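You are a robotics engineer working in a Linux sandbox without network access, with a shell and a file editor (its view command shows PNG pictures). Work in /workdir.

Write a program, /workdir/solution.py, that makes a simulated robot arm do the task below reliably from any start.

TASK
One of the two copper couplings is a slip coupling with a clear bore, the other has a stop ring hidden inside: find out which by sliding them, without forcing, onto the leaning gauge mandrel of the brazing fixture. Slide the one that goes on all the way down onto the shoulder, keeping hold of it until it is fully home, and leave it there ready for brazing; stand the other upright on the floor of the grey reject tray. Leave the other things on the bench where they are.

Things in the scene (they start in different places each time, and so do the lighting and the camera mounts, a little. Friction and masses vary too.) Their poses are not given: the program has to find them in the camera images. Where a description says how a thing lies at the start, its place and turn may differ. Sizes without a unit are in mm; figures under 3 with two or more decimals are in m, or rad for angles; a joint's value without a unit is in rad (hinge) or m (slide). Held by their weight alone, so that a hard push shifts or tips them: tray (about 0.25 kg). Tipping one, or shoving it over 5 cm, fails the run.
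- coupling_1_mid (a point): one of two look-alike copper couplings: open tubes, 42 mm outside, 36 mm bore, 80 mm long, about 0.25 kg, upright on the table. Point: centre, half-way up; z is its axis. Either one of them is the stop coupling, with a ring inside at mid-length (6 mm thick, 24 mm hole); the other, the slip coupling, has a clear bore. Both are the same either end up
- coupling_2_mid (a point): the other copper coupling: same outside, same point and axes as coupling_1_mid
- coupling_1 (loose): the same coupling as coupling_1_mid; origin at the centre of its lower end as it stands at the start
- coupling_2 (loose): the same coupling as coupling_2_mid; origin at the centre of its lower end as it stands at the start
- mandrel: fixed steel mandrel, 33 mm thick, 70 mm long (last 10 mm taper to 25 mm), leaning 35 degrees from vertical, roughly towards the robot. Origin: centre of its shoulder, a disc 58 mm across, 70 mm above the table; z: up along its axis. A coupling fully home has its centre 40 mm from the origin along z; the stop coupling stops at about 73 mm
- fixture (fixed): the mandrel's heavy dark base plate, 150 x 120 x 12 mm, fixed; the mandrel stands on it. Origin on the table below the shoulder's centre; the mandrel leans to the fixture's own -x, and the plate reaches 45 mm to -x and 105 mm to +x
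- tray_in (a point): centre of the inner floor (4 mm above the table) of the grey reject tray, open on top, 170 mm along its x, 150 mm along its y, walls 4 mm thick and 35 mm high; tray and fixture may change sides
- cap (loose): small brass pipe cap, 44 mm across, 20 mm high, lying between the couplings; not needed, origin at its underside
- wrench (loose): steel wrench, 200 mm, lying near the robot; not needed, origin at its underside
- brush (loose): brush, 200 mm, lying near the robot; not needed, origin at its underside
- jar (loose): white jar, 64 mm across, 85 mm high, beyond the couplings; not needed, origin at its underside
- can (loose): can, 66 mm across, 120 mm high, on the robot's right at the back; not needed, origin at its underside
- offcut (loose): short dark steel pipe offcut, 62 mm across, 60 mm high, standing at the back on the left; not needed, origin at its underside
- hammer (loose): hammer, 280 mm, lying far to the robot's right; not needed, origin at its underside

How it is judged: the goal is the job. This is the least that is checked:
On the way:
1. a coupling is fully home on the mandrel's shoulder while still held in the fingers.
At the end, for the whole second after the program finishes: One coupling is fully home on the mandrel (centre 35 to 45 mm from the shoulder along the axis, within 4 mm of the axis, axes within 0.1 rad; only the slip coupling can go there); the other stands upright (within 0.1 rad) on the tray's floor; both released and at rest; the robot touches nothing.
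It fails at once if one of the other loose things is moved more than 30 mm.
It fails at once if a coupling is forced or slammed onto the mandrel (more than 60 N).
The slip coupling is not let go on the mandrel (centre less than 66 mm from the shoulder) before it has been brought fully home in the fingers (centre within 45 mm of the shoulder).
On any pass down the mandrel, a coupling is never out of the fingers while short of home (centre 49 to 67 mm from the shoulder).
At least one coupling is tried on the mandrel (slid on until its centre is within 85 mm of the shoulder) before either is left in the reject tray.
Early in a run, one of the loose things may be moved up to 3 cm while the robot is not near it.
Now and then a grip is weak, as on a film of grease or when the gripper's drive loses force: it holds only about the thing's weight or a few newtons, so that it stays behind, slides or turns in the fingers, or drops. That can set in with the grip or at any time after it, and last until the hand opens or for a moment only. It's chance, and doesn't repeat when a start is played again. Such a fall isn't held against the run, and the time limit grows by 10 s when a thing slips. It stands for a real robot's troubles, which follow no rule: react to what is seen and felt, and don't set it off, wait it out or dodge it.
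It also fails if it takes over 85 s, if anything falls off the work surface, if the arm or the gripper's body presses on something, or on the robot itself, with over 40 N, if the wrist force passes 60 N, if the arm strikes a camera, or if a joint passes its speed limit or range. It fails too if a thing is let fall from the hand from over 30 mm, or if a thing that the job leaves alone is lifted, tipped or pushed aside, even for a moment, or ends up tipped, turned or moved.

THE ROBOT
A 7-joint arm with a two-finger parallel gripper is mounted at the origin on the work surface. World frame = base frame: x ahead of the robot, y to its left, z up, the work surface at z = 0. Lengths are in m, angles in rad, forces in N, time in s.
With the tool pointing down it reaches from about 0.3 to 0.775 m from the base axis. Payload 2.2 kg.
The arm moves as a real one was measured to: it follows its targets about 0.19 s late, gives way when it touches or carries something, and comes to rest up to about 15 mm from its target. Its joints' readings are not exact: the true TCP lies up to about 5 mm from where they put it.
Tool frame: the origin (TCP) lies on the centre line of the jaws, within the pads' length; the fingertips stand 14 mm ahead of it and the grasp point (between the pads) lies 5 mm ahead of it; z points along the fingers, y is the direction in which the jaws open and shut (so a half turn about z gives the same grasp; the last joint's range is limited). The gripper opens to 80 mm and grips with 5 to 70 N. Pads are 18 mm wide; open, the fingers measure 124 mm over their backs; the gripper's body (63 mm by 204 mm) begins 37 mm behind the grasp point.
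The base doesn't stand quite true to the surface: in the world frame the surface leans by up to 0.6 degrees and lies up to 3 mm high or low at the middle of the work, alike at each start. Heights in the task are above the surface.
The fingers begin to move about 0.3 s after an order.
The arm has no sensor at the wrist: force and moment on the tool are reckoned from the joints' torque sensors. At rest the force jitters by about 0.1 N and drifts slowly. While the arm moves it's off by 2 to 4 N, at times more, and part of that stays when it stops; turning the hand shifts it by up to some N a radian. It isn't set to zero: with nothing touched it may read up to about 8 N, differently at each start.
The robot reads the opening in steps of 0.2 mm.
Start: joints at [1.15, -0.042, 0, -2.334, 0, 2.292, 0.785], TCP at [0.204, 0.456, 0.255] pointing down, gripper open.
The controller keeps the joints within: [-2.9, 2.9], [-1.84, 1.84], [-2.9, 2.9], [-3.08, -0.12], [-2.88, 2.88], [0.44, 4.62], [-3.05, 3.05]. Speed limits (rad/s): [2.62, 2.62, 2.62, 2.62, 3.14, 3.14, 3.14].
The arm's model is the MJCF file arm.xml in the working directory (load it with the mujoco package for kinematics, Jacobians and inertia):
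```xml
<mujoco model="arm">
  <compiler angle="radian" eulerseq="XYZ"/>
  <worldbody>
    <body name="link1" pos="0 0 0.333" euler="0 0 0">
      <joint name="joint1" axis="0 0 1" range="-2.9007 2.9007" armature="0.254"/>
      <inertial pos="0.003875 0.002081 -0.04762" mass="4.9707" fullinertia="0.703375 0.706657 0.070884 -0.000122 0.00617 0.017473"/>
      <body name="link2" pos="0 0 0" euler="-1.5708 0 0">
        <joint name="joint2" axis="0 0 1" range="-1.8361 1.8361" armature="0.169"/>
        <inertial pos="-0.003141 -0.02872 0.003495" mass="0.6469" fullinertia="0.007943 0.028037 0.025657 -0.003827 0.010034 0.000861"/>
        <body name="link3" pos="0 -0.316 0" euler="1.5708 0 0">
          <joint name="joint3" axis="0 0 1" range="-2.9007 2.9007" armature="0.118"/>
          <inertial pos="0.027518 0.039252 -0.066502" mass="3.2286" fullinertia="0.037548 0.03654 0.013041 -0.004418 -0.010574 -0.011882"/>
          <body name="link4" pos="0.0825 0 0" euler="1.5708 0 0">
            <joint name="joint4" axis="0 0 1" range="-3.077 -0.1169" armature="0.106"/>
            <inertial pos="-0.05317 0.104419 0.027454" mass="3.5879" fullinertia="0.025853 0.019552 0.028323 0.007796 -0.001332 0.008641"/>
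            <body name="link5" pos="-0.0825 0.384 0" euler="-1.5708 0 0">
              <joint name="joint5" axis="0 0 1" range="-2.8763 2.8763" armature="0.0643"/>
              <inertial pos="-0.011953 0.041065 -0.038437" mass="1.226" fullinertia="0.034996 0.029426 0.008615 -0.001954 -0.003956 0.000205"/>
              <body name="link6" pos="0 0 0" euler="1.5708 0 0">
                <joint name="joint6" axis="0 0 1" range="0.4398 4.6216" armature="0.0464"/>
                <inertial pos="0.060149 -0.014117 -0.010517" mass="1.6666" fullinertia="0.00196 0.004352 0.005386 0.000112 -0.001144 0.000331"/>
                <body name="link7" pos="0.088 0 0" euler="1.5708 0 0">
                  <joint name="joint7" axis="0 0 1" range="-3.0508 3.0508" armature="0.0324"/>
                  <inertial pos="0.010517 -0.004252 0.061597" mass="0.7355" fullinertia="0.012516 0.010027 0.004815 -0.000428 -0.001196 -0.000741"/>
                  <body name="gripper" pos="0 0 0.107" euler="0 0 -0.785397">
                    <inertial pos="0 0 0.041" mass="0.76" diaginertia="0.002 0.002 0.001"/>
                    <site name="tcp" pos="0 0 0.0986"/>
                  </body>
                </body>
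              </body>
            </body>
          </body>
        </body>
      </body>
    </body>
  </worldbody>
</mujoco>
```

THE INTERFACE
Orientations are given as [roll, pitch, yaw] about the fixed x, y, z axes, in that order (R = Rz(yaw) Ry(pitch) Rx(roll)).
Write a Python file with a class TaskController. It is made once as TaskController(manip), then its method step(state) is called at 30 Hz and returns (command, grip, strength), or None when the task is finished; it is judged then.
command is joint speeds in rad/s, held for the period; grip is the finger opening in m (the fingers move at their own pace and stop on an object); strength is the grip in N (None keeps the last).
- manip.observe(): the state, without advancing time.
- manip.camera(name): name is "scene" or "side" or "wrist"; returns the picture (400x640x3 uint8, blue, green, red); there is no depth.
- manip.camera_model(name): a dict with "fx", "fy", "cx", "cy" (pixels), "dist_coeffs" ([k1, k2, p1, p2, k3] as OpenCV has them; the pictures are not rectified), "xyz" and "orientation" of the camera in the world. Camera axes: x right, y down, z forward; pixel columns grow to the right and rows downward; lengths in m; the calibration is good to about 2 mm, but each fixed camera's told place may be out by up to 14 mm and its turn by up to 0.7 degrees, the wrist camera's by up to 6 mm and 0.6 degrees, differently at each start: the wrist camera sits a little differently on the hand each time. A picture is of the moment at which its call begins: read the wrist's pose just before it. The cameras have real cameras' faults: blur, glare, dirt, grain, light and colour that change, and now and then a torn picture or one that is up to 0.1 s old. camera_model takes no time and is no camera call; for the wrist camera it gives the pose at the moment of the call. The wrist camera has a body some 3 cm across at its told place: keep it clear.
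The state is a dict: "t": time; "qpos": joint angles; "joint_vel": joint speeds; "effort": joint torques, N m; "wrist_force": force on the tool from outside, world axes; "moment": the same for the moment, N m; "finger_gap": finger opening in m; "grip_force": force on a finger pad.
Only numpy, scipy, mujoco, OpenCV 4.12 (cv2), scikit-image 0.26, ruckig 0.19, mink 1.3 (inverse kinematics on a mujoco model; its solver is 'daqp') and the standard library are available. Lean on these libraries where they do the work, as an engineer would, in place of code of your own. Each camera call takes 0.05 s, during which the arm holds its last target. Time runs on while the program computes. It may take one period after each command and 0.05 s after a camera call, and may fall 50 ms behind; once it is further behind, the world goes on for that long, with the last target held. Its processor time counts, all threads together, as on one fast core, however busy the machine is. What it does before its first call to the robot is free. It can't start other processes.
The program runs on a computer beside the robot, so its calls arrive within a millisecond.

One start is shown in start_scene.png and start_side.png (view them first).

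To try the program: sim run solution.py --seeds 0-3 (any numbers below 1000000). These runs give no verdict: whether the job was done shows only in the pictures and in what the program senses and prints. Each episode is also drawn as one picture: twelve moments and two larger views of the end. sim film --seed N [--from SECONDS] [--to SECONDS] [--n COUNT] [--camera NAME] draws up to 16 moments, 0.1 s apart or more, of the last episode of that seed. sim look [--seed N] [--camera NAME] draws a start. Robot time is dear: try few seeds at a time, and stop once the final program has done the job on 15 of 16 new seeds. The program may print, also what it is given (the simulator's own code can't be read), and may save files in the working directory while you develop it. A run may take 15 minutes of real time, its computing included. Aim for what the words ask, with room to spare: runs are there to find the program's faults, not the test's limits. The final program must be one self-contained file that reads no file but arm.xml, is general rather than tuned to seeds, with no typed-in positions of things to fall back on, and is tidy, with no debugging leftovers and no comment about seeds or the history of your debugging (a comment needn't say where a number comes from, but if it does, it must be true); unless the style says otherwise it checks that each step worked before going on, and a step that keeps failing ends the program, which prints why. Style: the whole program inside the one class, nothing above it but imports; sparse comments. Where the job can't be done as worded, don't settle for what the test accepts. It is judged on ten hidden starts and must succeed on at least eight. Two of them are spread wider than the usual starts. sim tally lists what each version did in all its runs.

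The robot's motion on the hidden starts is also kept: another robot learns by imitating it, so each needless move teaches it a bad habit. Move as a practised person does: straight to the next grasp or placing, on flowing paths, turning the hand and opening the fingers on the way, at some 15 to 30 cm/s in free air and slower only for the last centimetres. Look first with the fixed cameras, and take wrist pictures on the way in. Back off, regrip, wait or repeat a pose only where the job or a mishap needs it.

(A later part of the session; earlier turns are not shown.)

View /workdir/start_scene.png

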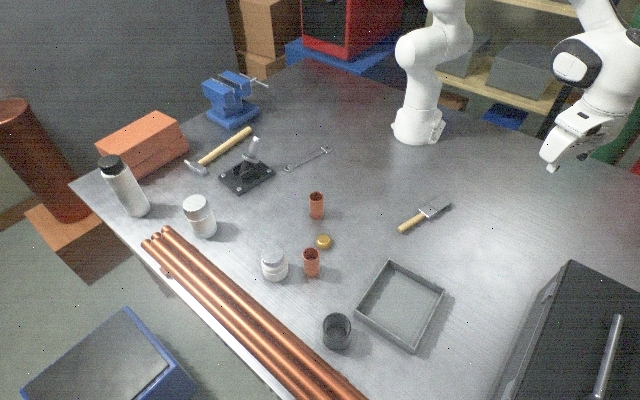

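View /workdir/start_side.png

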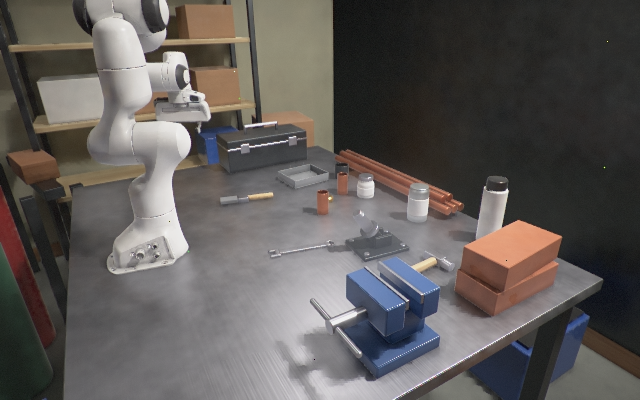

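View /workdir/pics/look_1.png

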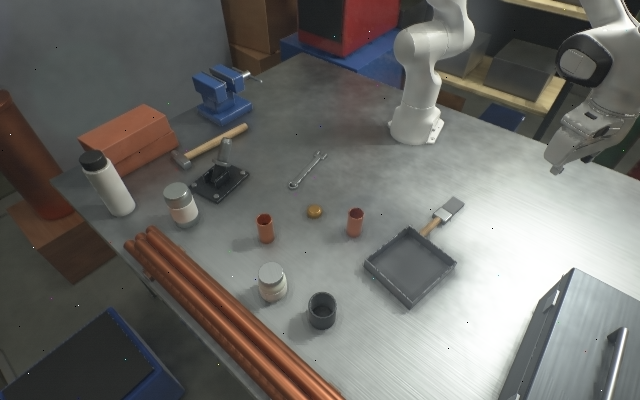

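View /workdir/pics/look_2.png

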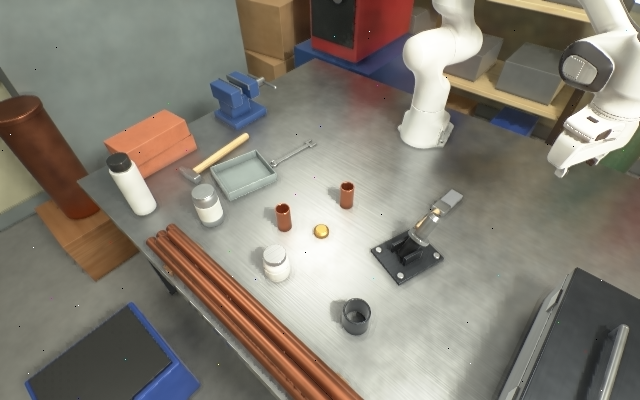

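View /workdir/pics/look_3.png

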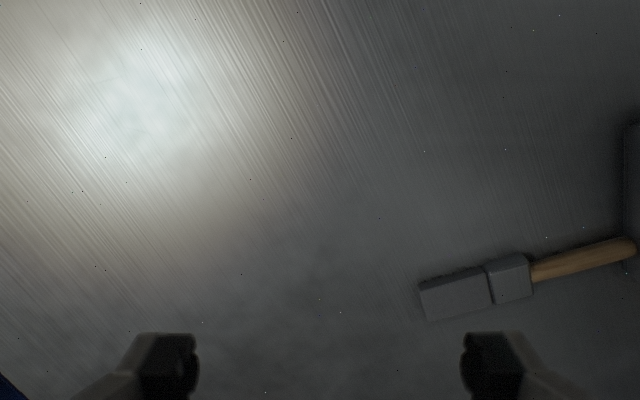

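```bash
cd /workdir; mkdir -p dev data; cat > dev/grab.py <<'E'
import numpy as np, pickle, time, os
class TaskController:
    def __init__(s, m): s.m=m
    def step(s, st):
        d={'st':st}
        for c in ('scene','side','wrist'):
            d[c+'_m']=s.m.camera_model(c)
            d[c]=[s.m.camera(c) for _ in range(2)]
        n=len([f for f in os.listdir('/workdir/data') if f.startswith('start')])
        pickle.dump(d,open('/workdir/data/start_%d_%d.pkl'%(n,os.getpid()),'wb'))
        print(n,os.getpid(),st); print({k:v for k,v in d.items() if k.endswith('_m')})
        return None
E
time sim run dev/grab.py --seeds 0-1; ls data pics
```

```text
seed 0: ran (1.6 s)
  peaks (forces smoothed over 0.04 s; joint_speed as a share of its limit): {'wrist_N': 0.04, 'joint_speed': 0.0}
  printed:
    1 1098 {'t': 0.0, 'qpos': array([ 1.14987799e+00, -4.24655737e-02,  1.41901363e-04, -2.33683191e+00,
           -2.53523155e-07,  2.29240399e+00,  7.85441467e-01]), 'joint_vel': array([-1.11869349e-03, -4.69295933e-04, -8.11766894e-04,  9.06481107e-05,
            5.71855308e-04,  1.52994612e-03,  1.22999328e-04]), 'effort': array([  0.45278582, -28.04074499,   0.47499143,  21.29458444,
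             0.63233206,   2.00384028,  -0.03737364]), 'wrist_force': array([ 1.93382136,  1.92225112, -3.10529456]), 'moment': array([ 0.21847267, -0.44771508, -0.1425601 ]), 'grip_force': 0.0, 'finger_gap': 0.080565}
    {'scene_m': {'fx': 339.01, 'fy': 338.09, 'cx': 316.53, 'cy': 192.51, 'dist_coeffs': array([ 0.057, -0.05 ,  0.   ,  0.   ,  0.   ]), 'xyz': array([1.00390077, 0.40068439, 0.79468691]), 'orientation': array([-2.39411595, -0.01716058,  2.30021902])}, 'side_m': {'fx': 386.4222222222222, 'fy': 386.5611111111111, 'cx': 321.1, 'cy': 199.57777777777778, 'dist_coeffs': array([ 8.700e-03, -5.664e-02, -3.500e-04,  8.000e-05,  3.764e-02]), 'xyz': array([-0.08815409, -1.10871416,  0.56351954]), 'orientation': array([-1.96275319e+00,  1.65052702e-03, -5.17462652e-01])}, 'wrist_m': {'fx': 393.1, 'fy': 392.61, 'cx': 321.73, 'cy': 201.0, 'dist_coeffs': array([-5.357e-02,  5.939e-02, -7.800e-04, -1.000e-05, -2.017e-02]), 'xyz': array([0.23413906, 0.53422822, 0.33364814]), 'orientation': array([ 2.75055211e+00, -1.30920225e-03, -4.20694007e-01])}}
seed 1: ran (1.6 s)
  peaks (forces smoothed over 0.04 s; joint_speed as a share of its limit): {'wrist_N': 0.04, 'joint_speed': 0.0}
  printed:
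    0 1099 {'t': 0.0, 'qpos': array([ 1.14990455e+00, -4.24412408e-02,  1.04873325e-04, -2.33685834e+00,
            7.24687053e-06,  2.29247421e+00,  7.85388987e-01]), 'joint_vel': array([-9.50730079e-04, -4.27290129e-05,  1.37964200e-03,  1.08431140e-03,
            7.16036230e-04,  6.58084901e-04,  4.52070262e-04]), 'effort': array([  0.53647612, -27.26820946,   0.59193477,  22.5516736 ,
             0.43583243,   2.93895165,  -0.06367111]), 'wrist_force': array([-0.20953521, -3.11203022, -0.83526417]), 'moment': array([-0.12695946,  0.04250183, -0.16090923]), 'grip_force': 0.0, 'finger_gap': 0.080565}
    {'scene_m': {'fx': 339.01, 'fy': 338.09, 'cx': 316.53, 'cy': 192.51, 'dist_coeffs': array([ 0.057, -0.05 ,  0.   ,  0.   ,  0.   ]), 'xyz': array([1.00995722, 0.38163398, 0.7486132 ]), 'orientation': array([-2.38858674, -0.01097851,  2.26682993])}, 'side_m': {'fx': 386.4222222222222, 'fy': 386.5611111111111, 'cx': 321.1, 'cy': 199.57777777777778, 'dist_coeffs': array([ 8.700e-03, -5.664e-02, -3.500e-04,  8.000e-05,  3.764e-02]), 'xyz': array([-0.08829811, -1.09522573,  0.57890784]), 'orientation': array([-1.97781046,  0.03080805, -0.53428803])}, 'wrist_m': {'fx': 393.1, 'fy': 392.61, 'cx': 321.73, 'cy': 201.0, 'dist_coeffs': array([-5.357e-02,  5.939e-02, -7.800e-04, -1.000e-05, -2.017e-02]), 'xyz': array([0.23414514, 0.53422331, 0.33363953]), 'orientation': array([ 2.75055211e+00, -1.30920225e-03, -4.20694007e-01])}}
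2 run
data:
start_0_1099.pkl
start_1_1098.pkl

pics:
look_1.png
look_2.png
look_3.png

real	0m4.207s
user	0m0.034s
sys	0m0.000s
```

```bash
cd /workdir; rm data/*; cat > dev/grab.py <<'E'
import numpy as np, pickle
class TaskController:
    def __init__(s, m): s.m=m
    def step(s, st):
        d={'st':st}
        for c in ('scene','side','wrist'):
            d[c+'_m']=s.m.camera_model(c)
            d[c]=[s.m.camera(c) for _ in range(2)]
        n='%06d'%(int(abs(d['scene_m']['xyz'][1])*1e8)%1000000)
        pickle.dump(d,open('/workdir/data/tmp_%s.pkl'%n,'wb'))
        print('ID',n)
        return None
E
sim run dev/grab.py --seeds 0-23 > dev/out.txt; python - <<'E'
import re,os
t=open('/workdir/dev/out.txt').read()
for s,i in re.findall(r'seed (\d+):.*?ID (\d+)',t,re.S): os.rename(f'/workdir/data/tmp_{i}.pkl',f'/workdir/data/start_{s}.pkl')
import pickle,cv2,numpy as np
for c in('scene','side'):
  for k in range(2):
    ims=[pickle.load(open(f'/workdir/data/start_{s}.pkl','rb'))[c][0] for s in range(12*k,12*k+12)]
    cv2.imwrite(f'/workdir/dev/{c}{k}.png',np.vstack([np.hstack(ims[i*3:i*3+3]) for i in range(4)]))
E
ls data
```

View /workdir/dev/scene0.png

View /workdir/dev/scene1.png

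View /workdir/dev/side0.png

```text
start_0.pkl
start_1.pkl
start_10.pkl
start_11.pkl
start_12.pkl
start_13.pkl
start_14.pkl
start_15.pkl
start_16.pkl
start_17.pkl
start_18.pkl
start_19.pkl
start_2.pkl
start_20.pkl
start_21.pkl
start_22.pkl
start_23.pkl
start_3.pkl
start_4.pkl
start_5.pkl
start_6.pkl
start_7.pkl
start_8.pkl
start_9.pkl
```

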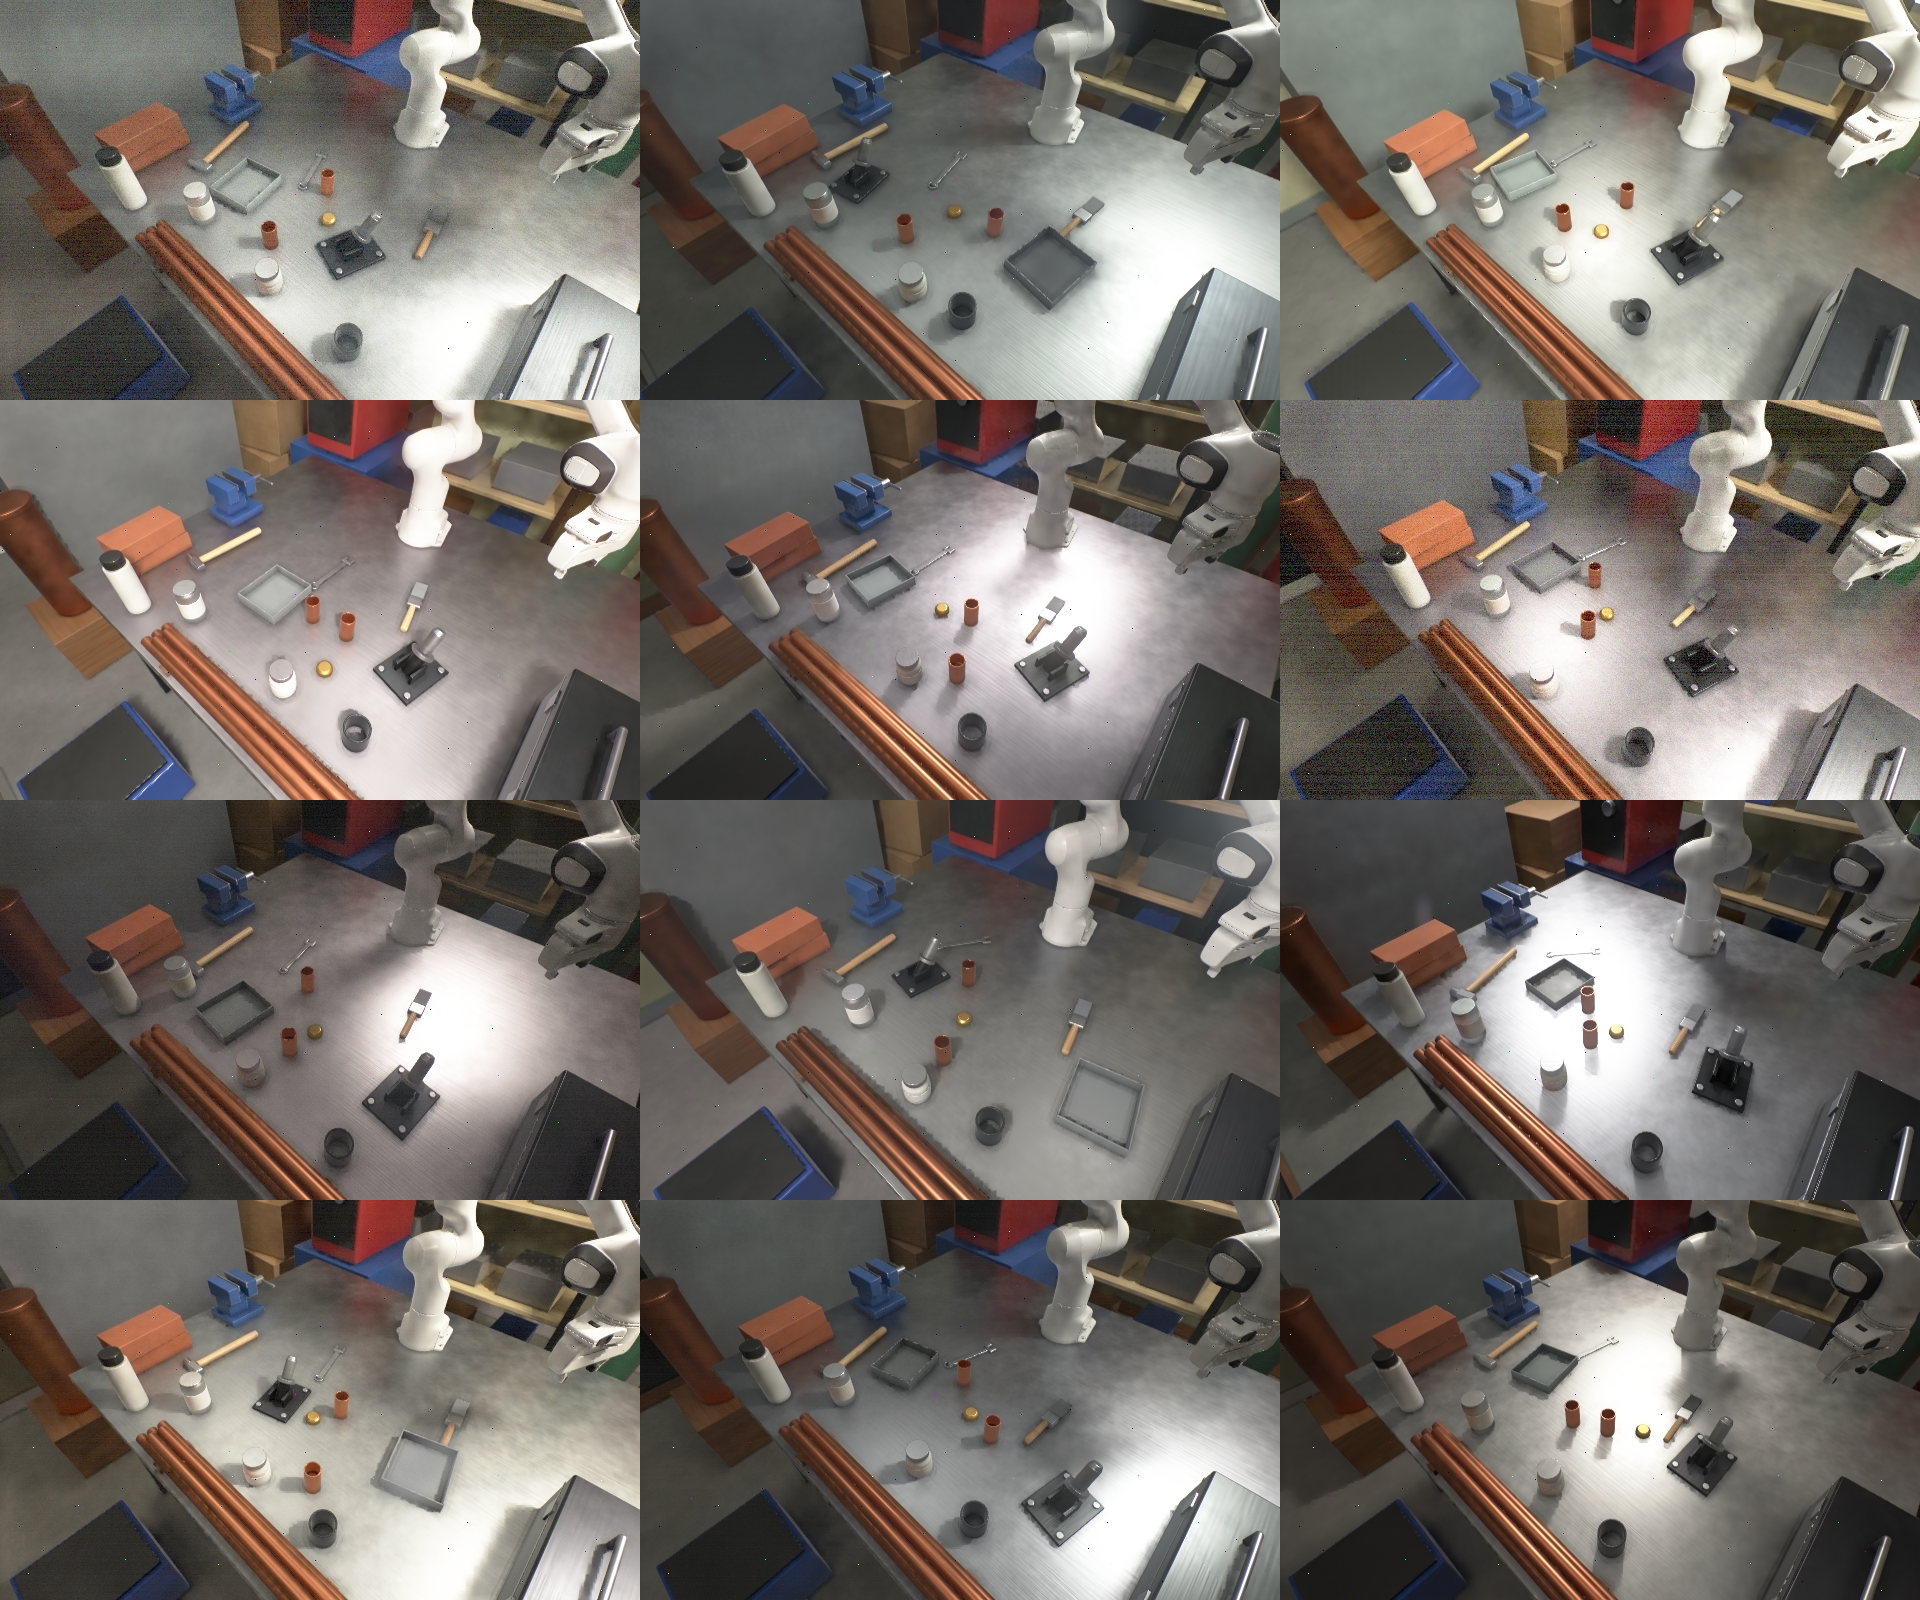

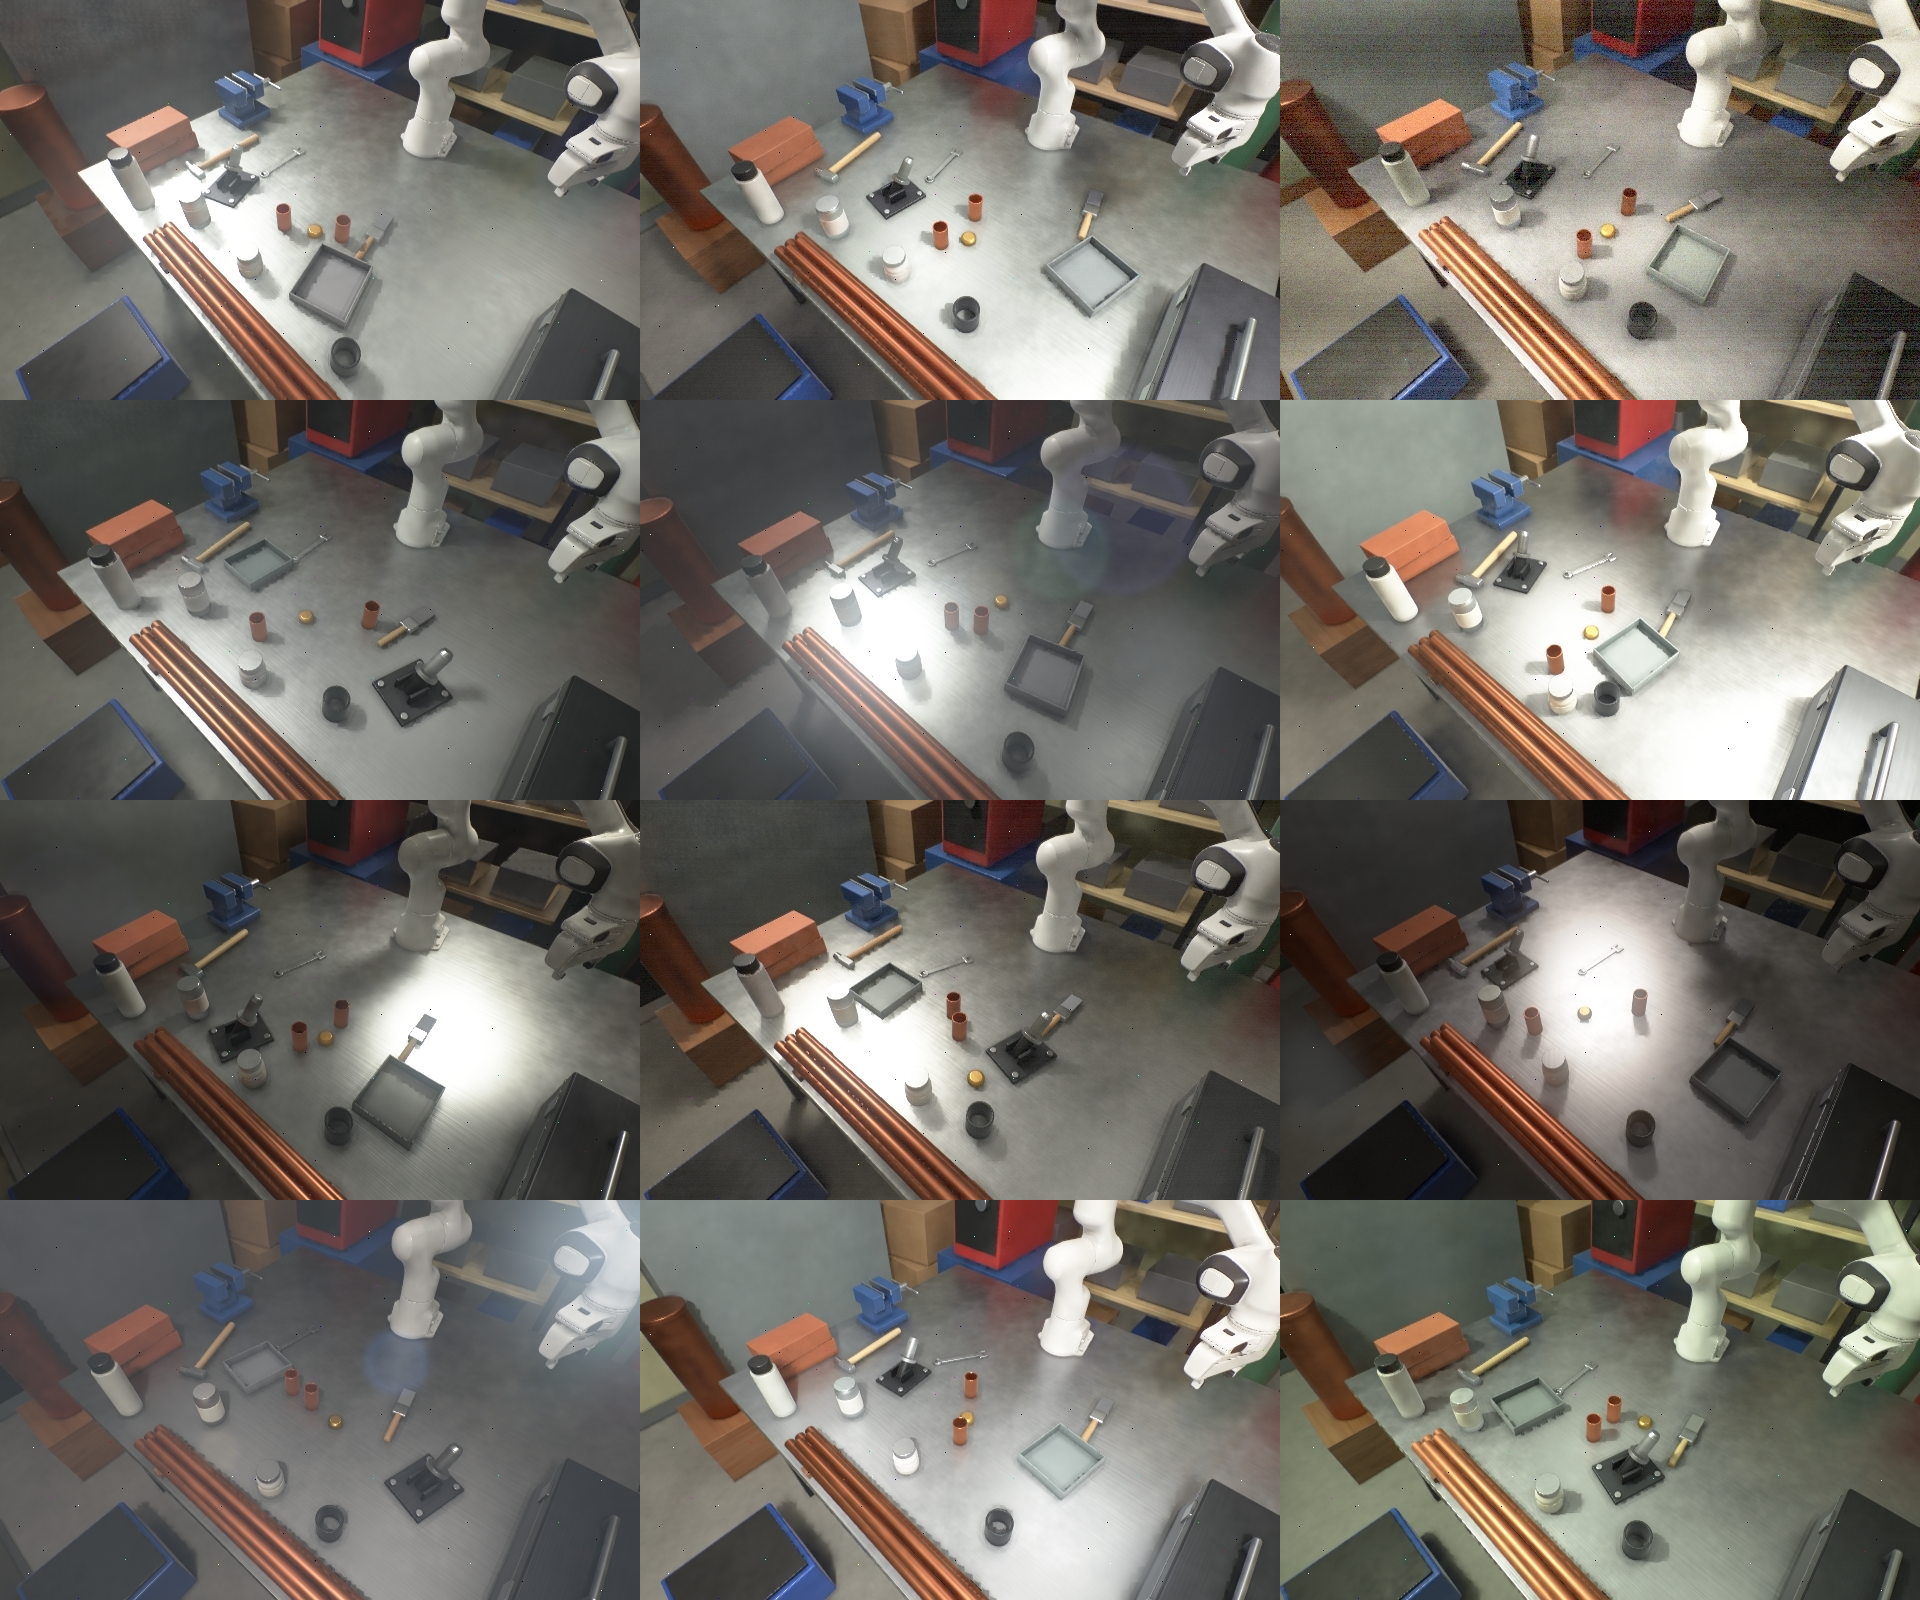

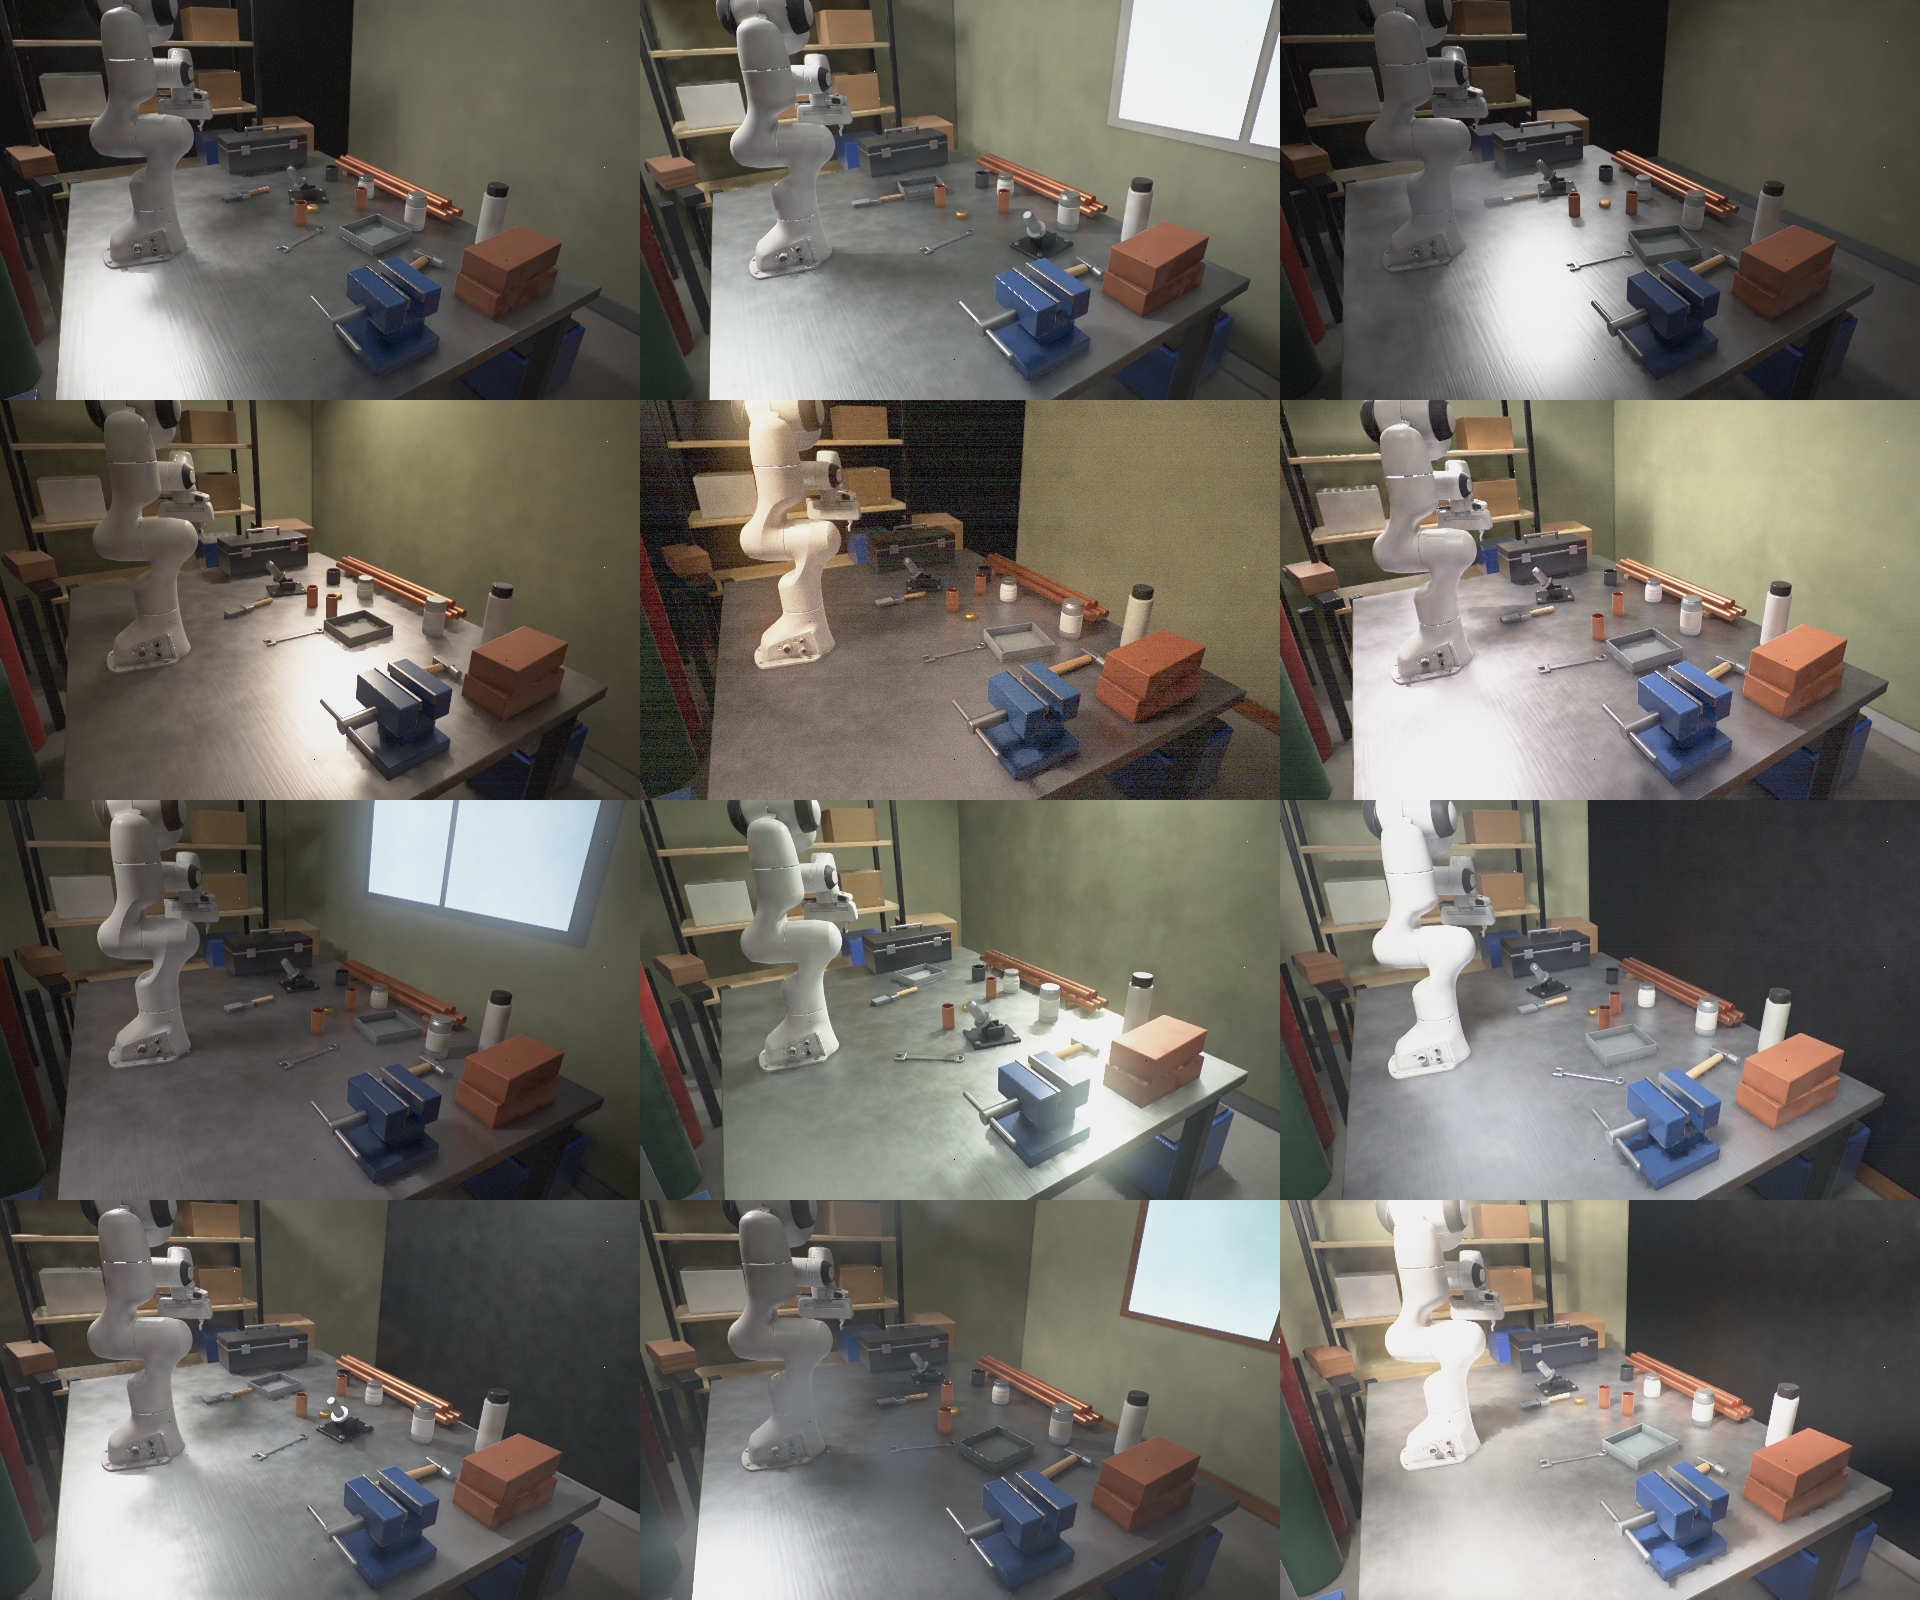

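```bash
cd /workdir; cat > dev/u.py <<'E'
import pickle,cv2,numpy as np
from scipy.spatial.transform import Rotation as Ro
def L(s): return pickle.load(open(f'/workdir/data/start_{s}.pkl','rb'))
def proj(m,P):
    R=Ro.from_euler('xyz',m['orientation']).as_matrix(); c=(P-m['xyz'])@R
    x=c[...,0]/c[...,2];y=c[...,1]/c[...,2];r=x*x+y*y;k1,k2,p1,p2,k3=m['dist_coeffs']
    f=1+r*(k1+r*(k2+r*k3))
    return np.stack([m['fx']*x*f+m['cx'],m['fy']*y*f+m['cy']],-1)
def grid(ims,n):
    ims=list(ims)
    while len(ims)%n: ims.append(np.zeros_like(ims[0]))
    return np.vstack([np.hstack(ims[i:i+n]) for i in range(0,len(ims),n)])
E
cd dev; python - <<'E'
from u import *
X,Y=np.meshgrid(np.arange(.9,.2,-.0015),np.arange(.55,-.55,-.0015),indexing='ij')
o=[]
for s in range(12):
    d=L(s);uv=proj(d['scene_m'],np.stack([X,Y,0*X],-1)).astype('f4')
    im=cv2.remap(d['scene'][0],uv[...,0],uv[...,1],cv2.INTER_CUBIC)
    for x in np.arange(.3,.9,.1):
        for y in np.arange(-.5,.55,.1): cv2.circle(im,(int((.55-y)/.0015),int((.9-x)/.0015)),2,(0,255,0),-1)
    o.append(im)
cv2.imwrite('a.png',grid(o,3))
import mujoco
m=mujoco.MjModel.from_xml_path('../arm.xml');dd=mujoco.MjData(m)
for s in range(4):
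    d=L(s);dd.qpos[:]=d['st']['qpos'];mujoco.mj_kinematics(m,dd);R=dd.site_xmat[0].reshape(3,3);p=dd.site_xpos[0]
    print(R.round(3),R.T@(d['wrist_m']['xyz']-p),(R.T@Ro.from_euler('xyz',d['wrist_m']['orientation']).as_matrix()).round(4))
cv2.imwrite('b.png',grid([L(s)['wrist'][0][280:] for s in range(24)],3))
E
```

View /workdir/dev/a.png

View /workdir/dev/b.png

```text
[[ 0.409  0.913 -0.001]
 [ 0.913 -0.409 -0.002]
 [-0.002 -0.    -1.   ]] [ 0.08409579 -0.00450106 -0.07977149] [[ 1.000e-04 -9.253e-01 -3.793e-01]
 [ 1.000e+00 -4.000e-04  1.300e-03]
 [-1.300e-03 -3.793e-01  9.253e-01]]
[[ 0.408  0.913 -0.001]
 [ 0.913 -0.408 -0.002]
 [-0.002 -0.    -1.   ]] [ 0.08409349 -0.00449534 -0.07977857] [[ 1.000e-04 -9.253e-01 -3.794e-01]
 [ 1.000e+00 -4.000e-04  1.300e-03]
 [-1.300e-03 -3.794e-01  9.253e-01]]
[[ 0.408  0.913 -0.001]
 [ 0.913 -0.408 -0.002]
 [-0.002  0.    -1.   ]] [ 0.08409627 -0.00446079 -0.07974928] [[ 0.000e+00 -9.252e-01 -3.794e-01]
 [ 1.000e+00 -5.000e-04  1.200e-03]
 [-1.300e-03 -3.794e-01  9.252e-01]]
[[ 0.409  0.913 -0.001]
 [ 0.913 -0.409 -0.002]
 [-0.002 -0.    -1.   ]] [ 0.0840925  -0.00450218 -0.07977093] [[ 1.000e-04 -9.252e-01 -3.794e-01]
 [ 1.000e+00 -4.000e-04  1.300e-03]
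 [-1.300e-03 -3.794e-01  9.252e-01]]
```

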